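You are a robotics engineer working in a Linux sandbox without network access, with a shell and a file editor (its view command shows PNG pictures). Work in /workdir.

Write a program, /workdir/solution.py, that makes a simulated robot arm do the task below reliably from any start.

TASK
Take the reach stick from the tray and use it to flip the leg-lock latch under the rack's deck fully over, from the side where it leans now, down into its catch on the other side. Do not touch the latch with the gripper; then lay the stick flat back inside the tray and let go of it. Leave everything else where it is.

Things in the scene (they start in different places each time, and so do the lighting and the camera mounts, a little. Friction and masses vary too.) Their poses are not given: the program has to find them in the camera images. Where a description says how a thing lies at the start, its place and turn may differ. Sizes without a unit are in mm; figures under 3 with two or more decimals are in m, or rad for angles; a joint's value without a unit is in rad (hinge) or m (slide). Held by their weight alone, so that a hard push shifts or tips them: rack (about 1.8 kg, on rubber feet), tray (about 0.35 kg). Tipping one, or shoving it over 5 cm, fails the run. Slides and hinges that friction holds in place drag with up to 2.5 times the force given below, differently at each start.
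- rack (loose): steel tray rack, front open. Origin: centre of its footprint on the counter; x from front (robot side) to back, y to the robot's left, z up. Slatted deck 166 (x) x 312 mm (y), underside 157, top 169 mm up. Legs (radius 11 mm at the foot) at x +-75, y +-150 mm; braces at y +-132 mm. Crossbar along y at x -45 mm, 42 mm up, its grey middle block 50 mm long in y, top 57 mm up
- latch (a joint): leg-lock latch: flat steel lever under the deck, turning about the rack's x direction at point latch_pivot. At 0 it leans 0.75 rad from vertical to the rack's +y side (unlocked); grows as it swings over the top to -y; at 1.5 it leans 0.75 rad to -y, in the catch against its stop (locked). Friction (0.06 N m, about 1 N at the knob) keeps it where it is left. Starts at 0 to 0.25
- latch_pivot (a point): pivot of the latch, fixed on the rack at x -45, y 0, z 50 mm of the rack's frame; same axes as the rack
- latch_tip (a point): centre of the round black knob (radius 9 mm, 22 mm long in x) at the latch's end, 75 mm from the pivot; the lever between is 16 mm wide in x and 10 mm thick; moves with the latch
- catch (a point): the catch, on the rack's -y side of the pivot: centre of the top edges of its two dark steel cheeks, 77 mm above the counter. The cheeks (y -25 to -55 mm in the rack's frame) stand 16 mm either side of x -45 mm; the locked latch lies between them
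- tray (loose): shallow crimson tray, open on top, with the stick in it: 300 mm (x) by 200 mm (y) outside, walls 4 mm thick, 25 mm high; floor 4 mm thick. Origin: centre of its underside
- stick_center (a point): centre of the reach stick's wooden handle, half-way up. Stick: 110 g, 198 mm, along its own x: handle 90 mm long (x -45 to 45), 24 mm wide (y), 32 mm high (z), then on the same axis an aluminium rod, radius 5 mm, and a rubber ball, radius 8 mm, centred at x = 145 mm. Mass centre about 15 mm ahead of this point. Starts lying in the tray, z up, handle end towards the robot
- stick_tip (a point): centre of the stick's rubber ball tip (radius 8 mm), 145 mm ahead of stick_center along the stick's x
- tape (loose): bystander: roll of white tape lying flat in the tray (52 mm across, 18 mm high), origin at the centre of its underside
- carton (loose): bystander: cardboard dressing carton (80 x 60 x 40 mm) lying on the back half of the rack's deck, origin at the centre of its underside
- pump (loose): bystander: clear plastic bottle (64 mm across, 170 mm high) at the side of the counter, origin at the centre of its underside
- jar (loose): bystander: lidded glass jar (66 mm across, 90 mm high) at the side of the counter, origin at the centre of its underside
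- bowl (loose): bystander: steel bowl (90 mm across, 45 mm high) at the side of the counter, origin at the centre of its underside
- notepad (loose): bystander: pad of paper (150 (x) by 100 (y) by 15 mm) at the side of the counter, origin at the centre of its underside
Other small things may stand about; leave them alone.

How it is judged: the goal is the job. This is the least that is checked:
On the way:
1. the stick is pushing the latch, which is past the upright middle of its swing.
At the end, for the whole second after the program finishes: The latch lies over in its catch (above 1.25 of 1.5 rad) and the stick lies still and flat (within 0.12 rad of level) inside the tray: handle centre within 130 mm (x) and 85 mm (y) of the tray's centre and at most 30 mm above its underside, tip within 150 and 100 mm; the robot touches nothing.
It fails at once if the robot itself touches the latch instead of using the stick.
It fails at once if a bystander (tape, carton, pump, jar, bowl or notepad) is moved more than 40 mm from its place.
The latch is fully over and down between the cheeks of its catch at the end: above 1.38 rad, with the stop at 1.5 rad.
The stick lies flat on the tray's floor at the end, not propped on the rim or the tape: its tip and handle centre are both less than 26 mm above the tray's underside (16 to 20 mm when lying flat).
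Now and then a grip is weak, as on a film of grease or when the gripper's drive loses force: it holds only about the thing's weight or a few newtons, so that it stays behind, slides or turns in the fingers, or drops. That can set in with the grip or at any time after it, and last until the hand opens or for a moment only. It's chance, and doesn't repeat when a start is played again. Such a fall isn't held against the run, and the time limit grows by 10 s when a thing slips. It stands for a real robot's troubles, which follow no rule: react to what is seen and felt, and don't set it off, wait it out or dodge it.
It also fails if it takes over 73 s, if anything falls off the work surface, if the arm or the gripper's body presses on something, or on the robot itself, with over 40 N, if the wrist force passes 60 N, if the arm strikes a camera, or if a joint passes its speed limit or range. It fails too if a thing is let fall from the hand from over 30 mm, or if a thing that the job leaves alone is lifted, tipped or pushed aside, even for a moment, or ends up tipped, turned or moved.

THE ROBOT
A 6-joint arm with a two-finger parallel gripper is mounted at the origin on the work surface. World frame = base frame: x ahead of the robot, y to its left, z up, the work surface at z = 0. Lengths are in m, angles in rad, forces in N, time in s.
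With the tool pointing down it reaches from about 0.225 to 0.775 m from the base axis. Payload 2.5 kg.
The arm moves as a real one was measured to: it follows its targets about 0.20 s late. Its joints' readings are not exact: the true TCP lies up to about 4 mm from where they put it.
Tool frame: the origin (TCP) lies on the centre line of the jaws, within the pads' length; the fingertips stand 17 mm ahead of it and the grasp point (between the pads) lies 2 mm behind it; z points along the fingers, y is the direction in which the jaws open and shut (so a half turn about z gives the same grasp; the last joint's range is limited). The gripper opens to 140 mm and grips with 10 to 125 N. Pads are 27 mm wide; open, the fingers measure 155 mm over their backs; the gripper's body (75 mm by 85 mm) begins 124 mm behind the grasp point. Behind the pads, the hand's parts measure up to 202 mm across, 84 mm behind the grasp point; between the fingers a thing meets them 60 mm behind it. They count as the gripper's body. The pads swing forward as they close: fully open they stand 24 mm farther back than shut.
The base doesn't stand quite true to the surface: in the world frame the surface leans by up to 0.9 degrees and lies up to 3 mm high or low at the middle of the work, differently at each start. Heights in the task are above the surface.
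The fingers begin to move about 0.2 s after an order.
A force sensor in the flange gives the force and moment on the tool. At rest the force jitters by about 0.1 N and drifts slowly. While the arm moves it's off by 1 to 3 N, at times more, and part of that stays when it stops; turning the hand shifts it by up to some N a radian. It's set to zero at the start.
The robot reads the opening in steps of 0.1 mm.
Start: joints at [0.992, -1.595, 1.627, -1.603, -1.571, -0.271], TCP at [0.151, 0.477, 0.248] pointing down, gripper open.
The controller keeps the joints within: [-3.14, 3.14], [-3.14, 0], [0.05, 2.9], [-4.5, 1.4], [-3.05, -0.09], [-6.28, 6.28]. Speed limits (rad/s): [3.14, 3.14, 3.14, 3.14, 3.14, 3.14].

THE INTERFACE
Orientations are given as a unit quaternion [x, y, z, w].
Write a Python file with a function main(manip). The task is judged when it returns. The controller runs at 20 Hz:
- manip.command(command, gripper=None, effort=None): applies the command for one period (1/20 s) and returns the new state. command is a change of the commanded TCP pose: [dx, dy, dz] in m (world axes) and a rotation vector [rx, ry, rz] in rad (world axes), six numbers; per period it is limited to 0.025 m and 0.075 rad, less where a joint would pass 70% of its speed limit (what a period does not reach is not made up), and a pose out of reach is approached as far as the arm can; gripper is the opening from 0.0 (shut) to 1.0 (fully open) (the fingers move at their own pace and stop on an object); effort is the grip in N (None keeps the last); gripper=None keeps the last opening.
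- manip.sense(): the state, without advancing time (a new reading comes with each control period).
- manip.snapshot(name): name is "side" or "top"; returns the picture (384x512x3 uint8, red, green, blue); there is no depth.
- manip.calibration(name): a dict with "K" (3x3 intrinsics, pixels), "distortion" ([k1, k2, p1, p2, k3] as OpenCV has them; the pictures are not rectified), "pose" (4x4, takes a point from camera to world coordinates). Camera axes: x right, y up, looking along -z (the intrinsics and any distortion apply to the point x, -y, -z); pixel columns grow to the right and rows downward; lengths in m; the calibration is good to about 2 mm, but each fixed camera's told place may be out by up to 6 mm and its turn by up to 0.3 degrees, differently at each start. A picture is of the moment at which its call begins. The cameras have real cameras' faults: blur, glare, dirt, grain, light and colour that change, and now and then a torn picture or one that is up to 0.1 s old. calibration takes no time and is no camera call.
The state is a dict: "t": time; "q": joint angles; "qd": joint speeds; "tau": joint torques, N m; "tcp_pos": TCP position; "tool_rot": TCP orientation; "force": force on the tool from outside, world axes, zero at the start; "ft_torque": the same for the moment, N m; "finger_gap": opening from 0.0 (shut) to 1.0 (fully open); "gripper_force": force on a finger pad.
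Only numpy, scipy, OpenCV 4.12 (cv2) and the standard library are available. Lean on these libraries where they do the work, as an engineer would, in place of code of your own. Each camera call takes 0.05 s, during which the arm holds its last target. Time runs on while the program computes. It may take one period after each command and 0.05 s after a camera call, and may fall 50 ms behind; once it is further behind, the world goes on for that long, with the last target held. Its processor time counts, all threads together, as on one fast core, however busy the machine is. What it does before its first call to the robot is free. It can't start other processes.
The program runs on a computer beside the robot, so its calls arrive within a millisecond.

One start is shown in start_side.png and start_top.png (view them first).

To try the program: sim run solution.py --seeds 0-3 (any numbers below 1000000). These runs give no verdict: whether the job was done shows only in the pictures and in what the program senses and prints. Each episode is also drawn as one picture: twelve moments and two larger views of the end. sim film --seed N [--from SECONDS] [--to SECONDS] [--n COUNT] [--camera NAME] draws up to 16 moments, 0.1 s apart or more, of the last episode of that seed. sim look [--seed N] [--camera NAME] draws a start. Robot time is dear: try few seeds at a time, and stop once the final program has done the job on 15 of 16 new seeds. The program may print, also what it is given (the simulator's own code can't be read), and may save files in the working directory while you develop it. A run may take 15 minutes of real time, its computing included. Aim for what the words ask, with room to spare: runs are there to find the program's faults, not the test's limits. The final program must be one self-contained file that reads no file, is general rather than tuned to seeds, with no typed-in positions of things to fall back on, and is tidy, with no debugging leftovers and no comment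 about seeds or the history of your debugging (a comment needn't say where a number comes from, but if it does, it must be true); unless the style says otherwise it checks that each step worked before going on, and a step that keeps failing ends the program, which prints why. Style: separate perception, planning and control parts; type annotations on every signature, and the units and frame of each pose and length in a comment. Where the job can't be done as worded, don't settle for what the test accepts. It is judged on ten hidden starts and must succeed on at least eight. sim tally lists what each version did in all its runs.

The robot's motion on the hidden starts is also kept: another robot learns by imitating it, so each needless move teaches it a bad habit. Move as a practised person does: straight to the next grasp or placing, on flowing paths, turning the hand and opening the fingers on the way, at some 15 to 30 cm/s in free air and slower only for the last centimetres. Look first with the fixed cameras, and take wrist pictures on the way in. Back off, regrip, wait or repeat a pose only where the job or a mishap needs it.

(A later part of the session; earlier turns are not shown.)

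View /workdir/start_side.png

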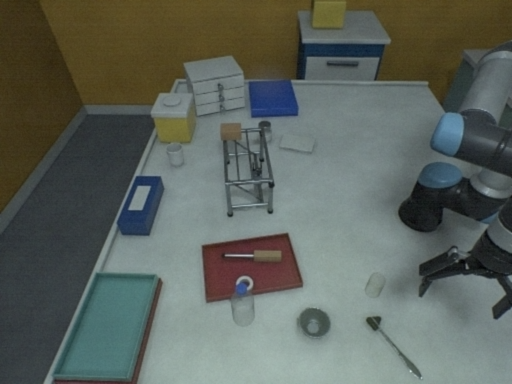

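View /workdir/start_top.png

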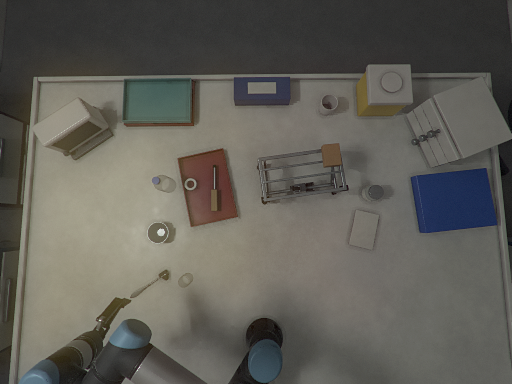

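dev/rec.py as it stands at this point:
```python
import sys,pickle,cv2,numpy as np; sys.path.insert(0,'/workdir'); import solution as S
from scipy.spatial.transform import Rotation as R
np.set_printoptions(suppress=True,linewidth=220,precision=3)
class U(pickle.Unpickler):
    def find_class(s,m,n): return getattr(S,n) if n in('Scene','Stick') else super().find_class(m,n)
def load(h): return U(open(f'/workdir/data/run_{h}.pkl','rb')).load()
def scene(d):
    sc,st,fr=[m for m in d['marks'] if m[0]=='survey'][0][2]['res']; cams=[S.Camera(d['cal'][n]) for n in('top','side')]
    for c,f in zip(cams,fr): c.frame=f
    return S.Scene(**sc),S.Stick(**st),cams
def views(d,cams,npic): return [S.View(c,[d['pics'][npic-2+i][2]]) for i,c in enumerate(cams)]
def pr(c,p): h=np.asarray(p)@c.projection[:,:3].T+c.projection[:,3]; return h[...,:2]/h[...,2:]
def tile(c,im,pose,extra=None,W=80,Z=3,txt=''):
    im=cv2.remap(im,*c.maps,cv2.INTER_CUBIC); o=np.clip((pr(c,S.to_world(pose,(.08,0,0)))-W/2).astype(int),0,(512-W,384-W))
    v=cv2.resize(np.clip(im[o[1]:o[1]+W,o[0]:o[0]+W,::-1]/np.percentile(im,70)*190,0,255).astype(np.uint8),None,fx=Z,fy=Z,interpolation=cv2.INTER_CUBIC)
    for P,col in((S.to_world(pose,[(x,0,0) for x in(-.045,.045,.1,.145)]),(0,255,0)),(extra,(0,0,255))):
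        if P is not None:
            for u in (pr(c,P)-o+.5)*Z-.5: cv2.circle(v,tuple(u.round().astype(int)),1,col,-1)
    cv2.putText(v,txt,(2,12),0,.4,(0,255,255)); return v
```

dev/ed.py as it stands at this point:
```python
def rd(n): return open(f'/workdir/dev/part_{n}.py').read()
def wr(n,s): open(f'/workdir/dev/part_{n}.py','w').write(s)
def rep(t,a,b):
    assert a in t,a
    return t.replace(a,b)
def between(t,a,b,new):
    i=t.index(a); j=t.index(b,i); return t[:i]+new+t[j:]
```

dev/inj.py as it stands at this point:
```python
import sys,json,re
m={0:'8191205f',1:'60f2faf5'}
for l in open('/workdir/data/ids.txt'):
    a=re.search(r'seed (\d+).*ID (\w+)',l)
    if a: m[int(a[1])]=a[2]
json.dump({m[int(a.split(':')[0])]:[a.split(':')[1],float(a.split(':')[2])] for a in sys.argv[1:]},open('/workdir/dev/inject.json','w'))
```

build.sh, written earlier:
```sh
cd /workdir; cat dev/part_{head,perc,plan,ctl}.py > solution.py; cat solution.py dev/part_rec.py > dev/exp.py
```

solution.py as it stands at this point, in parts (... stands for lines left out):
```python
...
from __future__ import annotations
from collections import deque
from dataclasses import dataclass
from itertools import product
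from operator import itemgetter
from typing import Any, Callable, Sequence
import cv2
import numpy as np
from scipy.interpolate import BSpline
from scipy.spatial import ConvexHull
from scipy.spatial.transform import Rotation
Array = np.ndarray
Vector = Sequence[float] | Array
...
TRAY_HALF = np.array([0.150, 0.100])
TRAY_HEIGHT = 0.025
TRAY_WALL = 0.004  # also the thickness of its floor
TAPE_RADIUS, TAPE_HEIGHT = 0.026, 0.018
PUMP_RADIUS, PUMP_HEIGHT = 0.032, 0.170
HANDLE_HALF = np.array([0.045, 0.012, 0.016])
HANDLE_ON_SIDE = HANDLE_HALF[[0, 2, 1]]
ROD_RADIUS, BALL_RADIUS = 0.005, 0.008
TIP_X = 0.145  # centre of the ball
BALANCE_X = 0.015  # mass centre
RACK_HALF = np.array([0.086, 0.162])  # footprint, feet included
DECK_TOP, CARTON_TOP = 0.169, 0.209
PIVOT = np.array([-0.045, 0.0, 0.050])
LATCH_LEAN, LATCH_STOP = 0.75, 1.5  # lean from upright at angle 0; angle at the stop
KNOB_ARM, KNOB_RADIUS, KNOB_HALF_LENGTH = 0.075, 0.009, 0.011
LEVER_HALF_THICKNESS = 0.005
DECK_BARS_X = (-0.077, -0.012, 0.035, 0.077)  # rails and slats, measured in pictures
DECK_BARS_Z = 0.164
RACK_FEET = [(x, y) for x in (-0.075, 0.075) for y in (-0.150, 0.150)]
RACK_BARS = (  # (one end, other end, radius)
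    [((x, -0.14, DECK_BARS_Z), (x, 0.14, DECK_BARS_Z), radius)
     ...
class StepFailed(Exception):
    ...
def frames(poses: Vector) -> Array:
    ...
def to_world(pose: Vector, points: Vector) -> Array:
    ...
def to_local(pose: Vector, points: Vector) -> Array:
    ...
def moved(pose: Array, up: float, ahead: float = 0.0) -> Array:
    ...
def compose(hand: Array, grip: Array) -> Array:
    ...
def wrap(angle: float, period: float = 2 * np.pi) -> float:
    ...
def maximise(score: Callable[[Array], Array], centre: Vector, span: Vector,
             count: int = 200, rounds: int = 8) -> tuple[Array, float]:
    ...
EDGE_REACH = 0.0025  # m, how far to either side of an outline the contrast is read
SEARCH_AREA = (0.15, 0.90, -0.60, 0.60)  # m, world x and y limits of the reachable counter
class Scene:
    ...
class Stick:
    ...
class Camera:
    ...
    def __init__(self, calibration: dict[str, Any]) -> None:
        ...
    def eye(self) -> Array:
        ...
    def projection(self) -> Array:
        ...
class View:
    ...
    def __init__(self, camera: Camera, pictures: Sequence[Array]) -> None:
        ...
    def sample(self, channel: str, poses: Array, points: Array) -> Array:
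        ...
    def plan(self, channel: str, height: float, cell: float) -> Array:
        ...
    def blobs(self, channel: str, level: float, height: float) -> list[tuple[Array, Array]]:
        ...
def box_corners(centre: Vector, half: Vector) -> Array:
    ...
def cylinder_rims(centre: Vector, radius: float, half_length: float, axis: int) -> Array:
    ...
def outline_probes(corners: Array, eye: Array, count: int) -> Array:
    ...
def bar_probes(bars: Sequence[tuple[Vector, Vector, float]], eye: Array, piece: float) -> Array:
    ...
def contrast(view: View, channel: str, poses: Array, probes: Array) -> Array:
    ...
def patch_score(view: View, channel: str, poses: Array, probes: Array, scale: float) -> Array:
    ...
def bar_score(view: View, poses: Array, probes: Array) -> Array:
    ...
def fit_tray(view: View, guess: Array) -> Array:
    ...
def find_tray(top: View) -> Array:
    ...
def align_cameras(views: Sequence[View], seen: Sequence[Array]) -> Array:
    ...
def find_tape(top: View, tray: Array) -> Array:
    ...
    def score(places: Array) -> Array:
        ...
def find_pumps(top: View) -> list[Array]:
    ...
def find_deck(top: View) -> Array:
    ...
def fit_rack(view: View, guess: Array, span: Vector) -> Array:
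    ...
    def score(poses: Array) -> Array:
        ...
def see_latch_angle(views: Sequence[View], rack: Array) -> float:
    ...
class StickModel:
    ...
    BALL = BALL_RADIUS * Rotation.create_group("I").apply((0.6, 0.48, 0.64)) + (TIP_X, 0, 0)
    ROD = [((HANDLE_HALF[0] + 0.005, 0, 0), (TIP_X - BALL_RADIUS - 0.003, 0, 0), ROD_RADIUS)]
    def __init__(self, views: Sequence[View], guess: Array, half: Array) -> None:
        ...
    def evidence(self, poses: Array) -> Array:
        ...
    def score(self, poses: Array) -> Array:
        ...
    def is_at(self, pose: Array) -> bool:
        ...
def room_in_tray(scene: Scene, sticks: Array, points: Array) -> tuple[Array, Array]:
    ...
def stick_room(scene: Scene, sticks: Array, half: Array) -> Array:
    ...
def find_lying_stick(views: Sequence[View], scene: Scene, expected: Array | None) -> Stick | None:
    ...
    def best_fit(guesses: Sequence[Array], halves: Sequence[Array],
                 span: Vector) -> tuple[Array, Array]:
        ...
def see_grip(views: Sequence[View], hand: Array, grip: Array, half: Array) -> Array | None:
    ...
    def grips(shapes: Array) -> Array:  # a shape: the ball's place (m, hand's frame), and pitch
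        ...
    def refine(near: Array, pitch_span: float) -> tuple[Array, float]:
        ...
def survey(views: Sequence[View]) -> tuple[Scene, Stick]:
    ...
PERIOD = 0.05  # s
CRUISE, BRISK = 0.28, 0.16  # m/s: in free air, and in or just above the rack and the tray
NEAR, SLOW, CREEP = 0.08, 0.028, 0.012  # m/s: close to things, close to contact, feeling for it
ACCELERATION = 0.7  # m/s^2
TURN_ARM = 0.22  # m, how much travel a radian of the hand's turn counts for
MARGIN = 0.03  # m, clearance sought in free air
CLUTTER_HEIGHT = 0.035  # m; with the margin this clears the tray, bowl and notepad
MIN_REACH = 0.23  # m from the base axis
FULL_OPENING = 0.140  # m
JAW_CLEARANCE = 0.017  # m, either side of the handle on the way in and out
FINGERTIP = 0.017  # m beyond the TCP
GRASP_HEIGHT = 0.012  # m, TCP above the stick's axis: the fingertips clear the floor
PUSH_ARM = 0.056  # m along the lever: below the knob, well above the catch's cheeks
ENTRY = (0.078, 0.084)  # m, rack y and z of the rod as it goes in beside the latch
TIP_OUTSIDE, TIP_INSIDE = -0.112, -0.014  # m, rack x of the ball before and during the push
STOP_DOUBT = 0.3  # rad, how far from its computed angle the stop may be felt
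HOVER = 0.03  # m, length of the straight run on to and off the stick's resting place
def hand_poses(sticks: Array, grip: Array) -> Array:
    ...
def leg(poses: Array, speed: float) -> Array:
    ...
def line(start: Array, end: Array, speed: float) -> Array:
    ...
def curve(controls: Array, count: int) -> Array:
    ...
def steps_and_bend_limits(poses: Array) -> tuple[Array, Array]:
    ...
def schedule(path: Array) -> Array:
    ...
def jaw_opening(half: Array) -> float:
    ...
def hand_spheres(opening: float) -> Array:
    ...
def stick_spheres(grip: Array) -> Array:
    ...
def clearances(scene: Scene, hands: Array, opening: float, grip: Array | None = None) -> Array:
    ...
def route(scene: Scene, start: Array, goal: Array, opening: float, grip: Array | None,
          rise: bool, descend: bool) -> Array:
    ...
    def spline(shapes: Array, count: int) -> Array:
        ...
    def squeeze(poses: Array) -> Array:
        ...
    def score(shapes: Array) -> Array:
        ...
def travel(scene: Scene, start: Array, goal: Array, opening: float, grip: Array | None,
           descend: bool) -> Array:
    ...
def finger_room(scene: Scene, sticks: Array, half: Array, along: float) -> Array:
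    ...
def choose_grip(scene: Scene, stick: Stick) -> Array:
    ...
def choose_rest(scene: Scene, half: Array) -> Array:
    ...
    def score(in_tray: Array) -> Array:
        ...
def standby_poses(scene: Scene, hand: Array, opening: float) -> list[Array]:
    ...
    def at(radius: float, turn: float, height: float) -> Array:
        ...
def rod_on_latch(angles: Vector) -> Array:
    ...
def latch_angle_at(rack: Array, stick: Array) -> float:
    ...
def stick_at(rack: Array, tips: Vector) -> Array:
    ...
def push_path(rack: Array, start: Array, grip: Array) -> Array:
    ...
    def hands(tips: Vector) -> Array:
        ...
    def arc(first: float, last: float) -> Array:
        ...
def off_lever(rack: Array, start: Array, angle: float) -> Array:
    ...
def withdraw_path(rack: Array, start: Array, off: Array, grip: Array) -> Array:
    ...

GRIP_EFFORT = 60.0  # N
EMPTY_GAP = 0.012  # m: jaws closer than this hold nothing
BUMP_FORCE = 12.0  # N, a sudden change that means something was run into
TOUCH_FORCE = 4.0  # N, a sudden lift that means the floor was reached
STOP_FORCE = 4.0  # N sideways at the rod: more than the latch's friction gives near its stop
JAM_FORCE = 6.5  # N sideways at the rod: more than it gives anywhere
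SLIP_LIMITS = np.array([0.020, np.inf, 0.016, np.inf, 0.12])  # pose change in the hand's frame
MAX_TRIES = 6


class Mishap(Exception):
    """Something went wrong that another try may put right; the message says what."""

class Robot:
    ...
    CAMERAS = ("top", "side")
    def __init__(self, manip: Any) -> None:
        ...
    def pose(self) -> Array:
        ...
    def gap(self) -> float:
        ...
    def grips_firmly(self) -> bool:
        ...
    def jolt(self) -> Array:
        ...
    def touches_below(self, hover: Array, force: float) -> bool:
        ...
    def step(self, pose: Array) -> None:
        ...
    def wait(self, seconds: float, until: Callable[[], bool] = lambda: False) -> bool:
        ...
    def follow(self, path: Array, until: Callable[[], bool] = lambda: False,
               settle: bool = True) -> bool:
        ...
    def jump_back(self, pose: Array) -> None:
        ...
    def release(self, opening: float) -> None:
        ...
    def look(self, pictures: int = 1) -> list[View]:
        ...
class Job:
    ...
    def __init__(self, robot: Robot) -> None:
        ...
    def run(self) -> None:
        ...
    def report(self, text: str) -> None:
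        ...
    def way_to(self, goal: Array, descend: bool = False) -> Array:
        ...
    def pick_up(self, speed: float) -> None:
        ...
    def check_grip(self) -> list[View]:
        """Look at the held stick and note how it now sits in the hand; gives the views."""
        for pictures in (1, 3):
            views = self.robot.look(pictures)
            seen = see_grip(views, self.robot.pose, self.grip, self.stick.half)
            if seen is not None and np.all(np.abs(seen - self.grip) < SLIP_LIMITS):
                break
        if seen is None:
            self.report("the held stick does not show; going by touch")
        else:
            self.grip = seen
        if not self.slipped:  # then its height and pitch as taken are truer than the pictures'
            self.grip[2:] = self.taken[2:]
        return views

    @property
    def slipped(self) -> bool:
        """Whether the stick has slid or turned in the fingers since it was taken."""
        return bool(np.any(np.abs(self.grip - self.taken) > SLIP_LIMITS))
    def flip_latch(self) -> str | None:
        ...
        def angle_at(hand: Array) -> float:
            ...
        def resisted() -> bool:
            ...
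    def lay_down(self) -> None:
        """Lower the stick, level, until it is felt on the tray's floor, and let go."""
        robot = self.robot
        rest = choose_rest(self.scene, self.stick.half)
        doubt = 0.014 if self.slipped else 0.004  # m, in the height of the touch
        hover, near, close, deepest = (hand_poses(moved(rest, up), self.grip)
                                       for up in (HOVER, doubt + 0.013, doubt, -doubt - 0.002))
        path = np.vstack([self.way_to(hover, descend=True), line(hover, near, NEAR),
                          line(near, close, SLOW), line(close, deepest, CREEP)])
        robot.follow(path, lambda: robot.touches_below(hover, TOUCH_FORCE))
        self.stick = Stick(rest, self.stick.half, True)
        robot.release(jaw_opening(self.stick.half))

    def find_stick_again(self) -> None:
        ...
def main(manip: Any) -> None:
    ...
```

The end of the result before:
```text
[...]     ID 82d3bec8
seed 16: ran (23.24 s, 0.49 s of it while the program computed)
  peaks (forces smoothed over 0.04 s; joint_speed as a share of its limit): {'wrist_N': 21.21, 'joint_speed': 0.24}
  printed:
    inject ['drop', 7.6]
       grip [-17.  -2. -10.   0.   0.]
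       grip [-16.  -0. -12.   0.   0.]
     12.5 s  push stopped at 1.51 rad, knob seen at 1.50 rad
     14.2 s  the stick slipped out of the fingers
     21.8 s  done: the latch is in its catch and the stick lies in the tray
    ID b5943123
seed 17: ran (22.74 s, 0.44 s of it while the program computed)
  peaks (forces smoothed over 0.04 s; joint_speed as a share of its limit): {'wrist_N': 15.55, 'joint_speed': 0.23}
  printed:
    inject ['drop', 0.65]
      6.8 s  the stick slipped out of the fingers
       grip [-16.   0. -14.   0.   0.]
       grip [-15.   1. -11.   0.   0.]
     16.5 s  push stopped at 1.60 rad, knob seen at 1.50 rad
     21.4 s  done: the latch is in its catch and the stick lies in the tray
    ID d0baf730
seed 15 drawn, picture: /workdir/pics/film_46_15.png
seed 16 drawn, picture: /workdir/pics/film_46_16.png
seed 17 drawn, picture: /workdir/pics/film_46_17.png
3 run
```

```bash
cd /workdir/dev; cat > f1.py <<'E'
from rec import *
import glob,os
img=np.full((700,1500,3),255,np.uint8); rng=np.random.default_rng(1)
fs=sorted(glob.glob('/workdir/data/run_*.pkl'),key=os.path.getmtime)[-int(sys.argv[1]):]
for f in fs:
    d=load(f[-12:-4])
    M=[m for m in d['marks'] if m[0]=='see_grip']; L=[m for m in d['marks'] if m[0]=='see_latch_angle']
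    if not L: continue
    sc,st,cams=scene(d); t1=L[-1][1]; m0=[m for m in M if m[1]<t1-1.5][-1]; t0=m0[1]; g=m0[2]['res'].copy(); 
    lg=[s for _,_,s in d['log'] if t0<s['t']<t1]; base=lg[0]['ft_torque'][2]; P=[]
    for s in lg:
        x=R.from_quat(s['tool_rot']).apply((1,0,0)); h=np.r_[s['tcp_pos'],np.arctan2(x[1],x[0]),0]
        P.append((S.latch_angle_at(sc.rack,S.compose(h,g)),(s['ft_torque'][2]-base)/.099))
    P=np.array(P); k=P[:,1].argmax(); col=tuple(int(c) for c in rng.integers(0,220,3))
    cv2.polylines(img,[np.c_[200+P[:k+1,0]*700,620-P[:k+1,1]*70].astype(np.int32)],False,col,1,cv2.LINE_AA)
    print(f[-12:-4],'plateau',np.median(P[(P[:,0]>.6)&(P[:,0]<1.1)][:12,1]).round(2),'peak',P[k].round(2))
for a in(0,.75,1.14,1.5): cv2.line(img,(int(200+a*700),0),(int(200+a*700),700),(150,150,150))
for F in(0,4,6.5): cv2.line(img,(0,int(620-F*70)),(1500,int(620-F*70)),(150,150,150))
cv2.imwrite('/tmp/z.png',img)
E
python3 f1.py 19
```

View /tmp/z.png

```text
df72adfa plateau 2.54 peak [1.66 6.6 ]
a19c57d7 plateau 1.12 peak [1.6  5.94]
1d4cca56 plateau 1.48 peak [1.57 6.16]
8d68312b plateau 2.76 peak [1.58 5.53]
613c0f48 plateau 1.23 peak [1.63 5.79]
697dd45a plateau 2.94 peak [1.56 6.51]
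094d47ba plateau 1.47 peak [1.6  6.36]
566dabf8 plateau 1.63 peak [1.57 5.47]
df00c093 plateau 1.42 peak [1.61 4.96]
c49157cd plateau 2.6 peak [1.57 5.81]
6e7156c7 plateau 2.14 peak [1.62 4.3 ]
d681d9c6 plateau 1.0 peak [1.53 5.22]
bbb037ac plateau 2.76 peak [1.55 5.85]
264c0f9d plateau 1.59 peak [1.47 6.65]
8b6b529d plateau 1.8 peak [1.54 5.04]
31ba8b72 plateau 0.05 peak [1.36 5.3 ]
d0baf730 plateau 1.42 peak [1.61 6.62]
b5943123 plateau 1.87 peak [1.54 6.07]
82d3bec8 plateau 1.51 peak [1.68 6.55]
```

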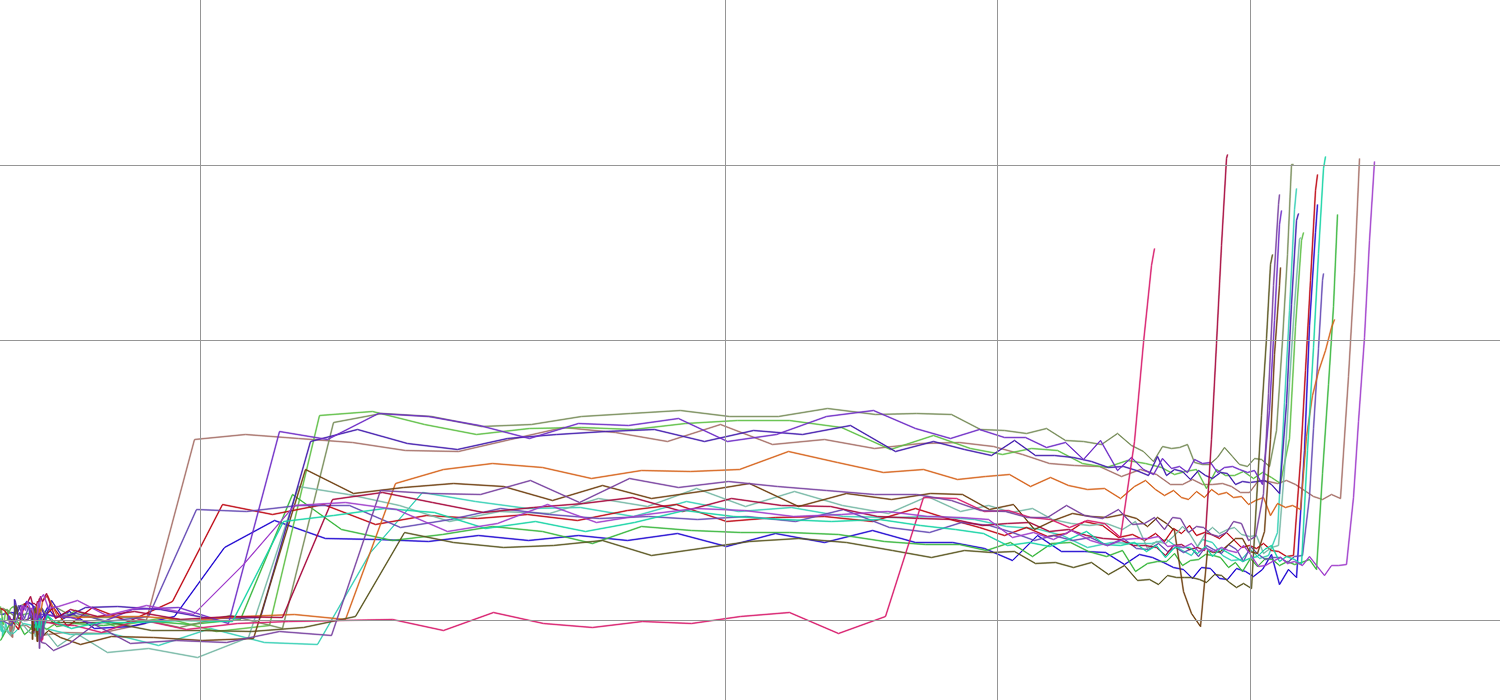

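```bash
cd /workdir/dev; python3 - <<'E'
from ed import *
c=rd('ctl')
c=rep(c,'''        else:
            self.grip = seen
        if not self.slipped:  # then its height and pitch as taken are truer than the pictures'
            self.grip[2:] = self.taken[2:]
        return views
''','''            return views
        self.grip = seen.copy()
        if self.stick.in_tray:  # taken off a known floor: discount the pictures' rough height
            self.grip[2] -= np.clip(seen[2] - self.taken[2], -HEIGHT_NOISE, HEIGHT_NOISE)
        return views
''')
c=rep(c,"SLIP_LIMITS = np.array([0.020, np.inf, 0.016, np.inf, 0.12])  # pose change in the hand's frame",
"HEIGHT_NOISE = 0.007  # m, in the held stick's height as the cameras give it\nSLIP_LIMITS = np.array([0.020, np.inf, 0.011, np.inf, 0.12])  # m and rad, in the hand's frame")
c=rep(c,"        doubt = 0.014 if self.slipped else 0.004  # m, in the height of the touch\n",
"        as_taken = self.stick.in_tray and np.array_equal(self.grip[2:], self.taken[2:])\n        doubt = 0.004 if as_taken else 0.014  # m, in the height of the touch\n")
wr('ctl',c)
E
bash build.sh; python3 inj.py; cd ..; sim run dev/exp.py --seeds 100-111 | grep -v -E "drawn|inject"
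```

```text
seed 100: ran (17.7 s, 0.45 s of it while the program computed)
  peaks (forces smoothed over 0.04 s; joint_speed as a share of its limit): {'wrist_N': 14.55, 'joint_speed': 0.21}
  printed:
       grip [-13.  -1. -14.   0.   0.]
       grip [-11.  -3. -16.   0.   0.]
     11.1 s  push stopped at 1.54 rad, knob seen at 1.50 rad
     16.3 s  done: the latch is in its catch and the stick lies in the tray
    ID 44b87895
seed 101: ran (20.62 s, 0.42 s of it while the program computed)
  peaks (forces smoothed over 0.04 s; joint_speed as a share of its limit): {'wrist_N': 13.05, 'joint_speed': 0.24}
  printed:
       grip [-19.  -4. -12.   0.   0.]
       grip [-18.  -0. -12.   0.   0.]
     13.8 s  push stopped at 1.58 rad, knob seen at 1.50 rad
     19.3 s  done: the latch is in its catch and the stick lies in the tray
    ID 18f5145d
seed 102: ran (18.77 s, 0.57 s of it while the program computed)
  peaks (forces smoothed over 0.04 s; joint_speed as a share of its limit): {'wrist_N': 15.86, 'joint_speed': 0.24}
  printed:
       grip None
       grip None
      7.1 s  the held stick does not show; going by touch
       grip None
       grip None
     12.3 s  the held stick does not show; going by touch
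     12.3 s  push stopped at 1.55 rad, knob seen at 1.50 rad
     17.4 s  done: the latch is in its catch and the stick lies in the tray
    ID a2d940c4
seed 103: ran (18.83 s, 0.48 s of it while the program computed)
  peaks (forces smoothed over 0.04 s; joint_speed as a share of its limit): {'wrist_N': 12.31, 'joint_speed': 0.25}
  printed:
       grip [-17.   8. -16.   0.   0.]
       grip [-16.  11. -15.   0.   0.]
     12.7 s  push stopped at 1.50 rad, knob seen at 1.50 rad
     17.4 s  done: the latch is in its catch and the stick lies in the tray
    ID 2d762281
seed 104: ran (25.5 s, 0.5 s of it while the program computed)
  peaks (forces smoothed over 0.04 s; joint_speed as a share of its limit): {'wrist_N': 19.82, 'joint_speed': 0.21}
  printed:
      8.4 s  the fingers lost their force
       grip [-14.   1. -14.   0.   0.]
       grip [-12.   1. -12.   0.   0.]
     18.7 s  push stopped at 1.60 rad, knob seen at 1.50 rad
     24.1 s  done: the latch is in its catch and the stick lies in the tray
    ID c7342d55
seed 105: ran (17.35 s, 0.4 s of it while the program computed)
  peaks (forces smoothed over 0.04 s; joint_speed as a share of its limit): {'wrist_N': 17.3, 'joint_speed': 0.24}
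  printed:
       grip [-17.   6. -12.   0.   0.]
       grip [-15.   3. -12.   0.   0.]
     10.9 s  push stopped at 1.46 rad, knob seen at 1.45 rad
     16.0 s  done: the latch is in its catch and the stick lies in the tray
    ID 425a2ccf
seed 106: ran (27.06 s, 0.51 s of it while the program computed)
  peaks (forces smoothed over 0.04 s; joint_speed as a share of its limit): {'wrist_N': 14.83, 'joint_speed': 0.23}
  printed:
      9.6 s  the fingers lost their force
       grip [-17.  -3. -22.   0.   0.]
       grip [-16.  -3. -20.   0.   0.]
     20.0 s  push stopped at 1.51 rad, knob seen at 1.50 rad
     25.7 s  done: the latch is in its catch and the stick lies in the tray
    ID 523fcdf2
seed 107: ran (18.42 s, 0.47 s of it while the program computed)
  peaks (forces smoothed over 0.04 s; joint_speed as a share of its limit): {'wrist_N': 10.65, 'joint_speed': 0.23}
  printed:
       grip [-14.  -3. -18.   0.   0.]
       grip [-14.  -4. -16.   0.   0.]
     11.5 s  push stopped at 1.50 rad, knob seen at 1.50 rad
     17.0 s  done: the latch is in its catch and the stick lies in the tray
    ID 2eb958ee
seed 108: ran (25.82 s, 0.42 s of it while the program computed)
  peaks (forces smoothed over 0.04 s; joint_speed as a share of its limit): {'wrist_N': 16.43, 'joint_speed': 0.21}
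  printed:
      9.6 s  the fingers lost their force
       grip [-15.   2. -13.   0.   0.]
       grip [-14.  -1. -14.   0.   0.]
     19.3 s  push stopped at 1.58 rad, knob seen at 1.50 rad
     24.5 s  done: the latch is in its catch and the stick lies in the tray
    ID 27e80fb3
seed 109: ran (28.12 s, 0.57 s of it while the program computed)
  peaks (forces smoothed over 0.04 s; joint_speed as a share of its limit): {'wrist_N': 16.04, 'joint_speed': 0.3}
  printed:
      9.8 s  the fingers lost their force
       grip [-19.  -0. -11.   0.   0.]
       grip [-18.   1. -11.   0.   0.]
     21.0 s  push stopped at 1.56 rad, knob seen at 1.25 rad
     26.8 s  done: the latch is in its catch and the stick lies in the tray
    ID 44d169b5
seed 110: ran (19.73 s, 0.43 s of it while the program computed)
  peaks (forces smoothed over 0.04 s; joint_speed as a share of its limit): {'wrist_N': 10.97, 'joint_speed': 0.25}
  printed:
       grip [-17.  -6. -22.   0.   0.]
       grip [-16.  -6. -19.   0.   0.]
     13.2 s  push stopped at 1.52 rad, knob seen at 1.35 rad
     18.4 s  done: the latch is in its catch and the stick lies in the tray
    ID 9fdc5145
seed 111: ran (18.07 s, 0.47 s of it while the program computed)
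  peaks (forces smoothed over 0.04 s; joint_speed as a share of its limit): {'wrist_N': 14.88, 'joint_speed': 0.2}
  printed:
       grip [-16.  -5. -16.   0.   0.]
       grip [-16.  -7. -17.   0.   0.]
     11.3 s  push stopped at 1.49 rad, knob seen at 1.50 rad
     16.7 s  done: the latch is in its catch and the stick lies in the tray
    ID 87cf954e
12 run
```

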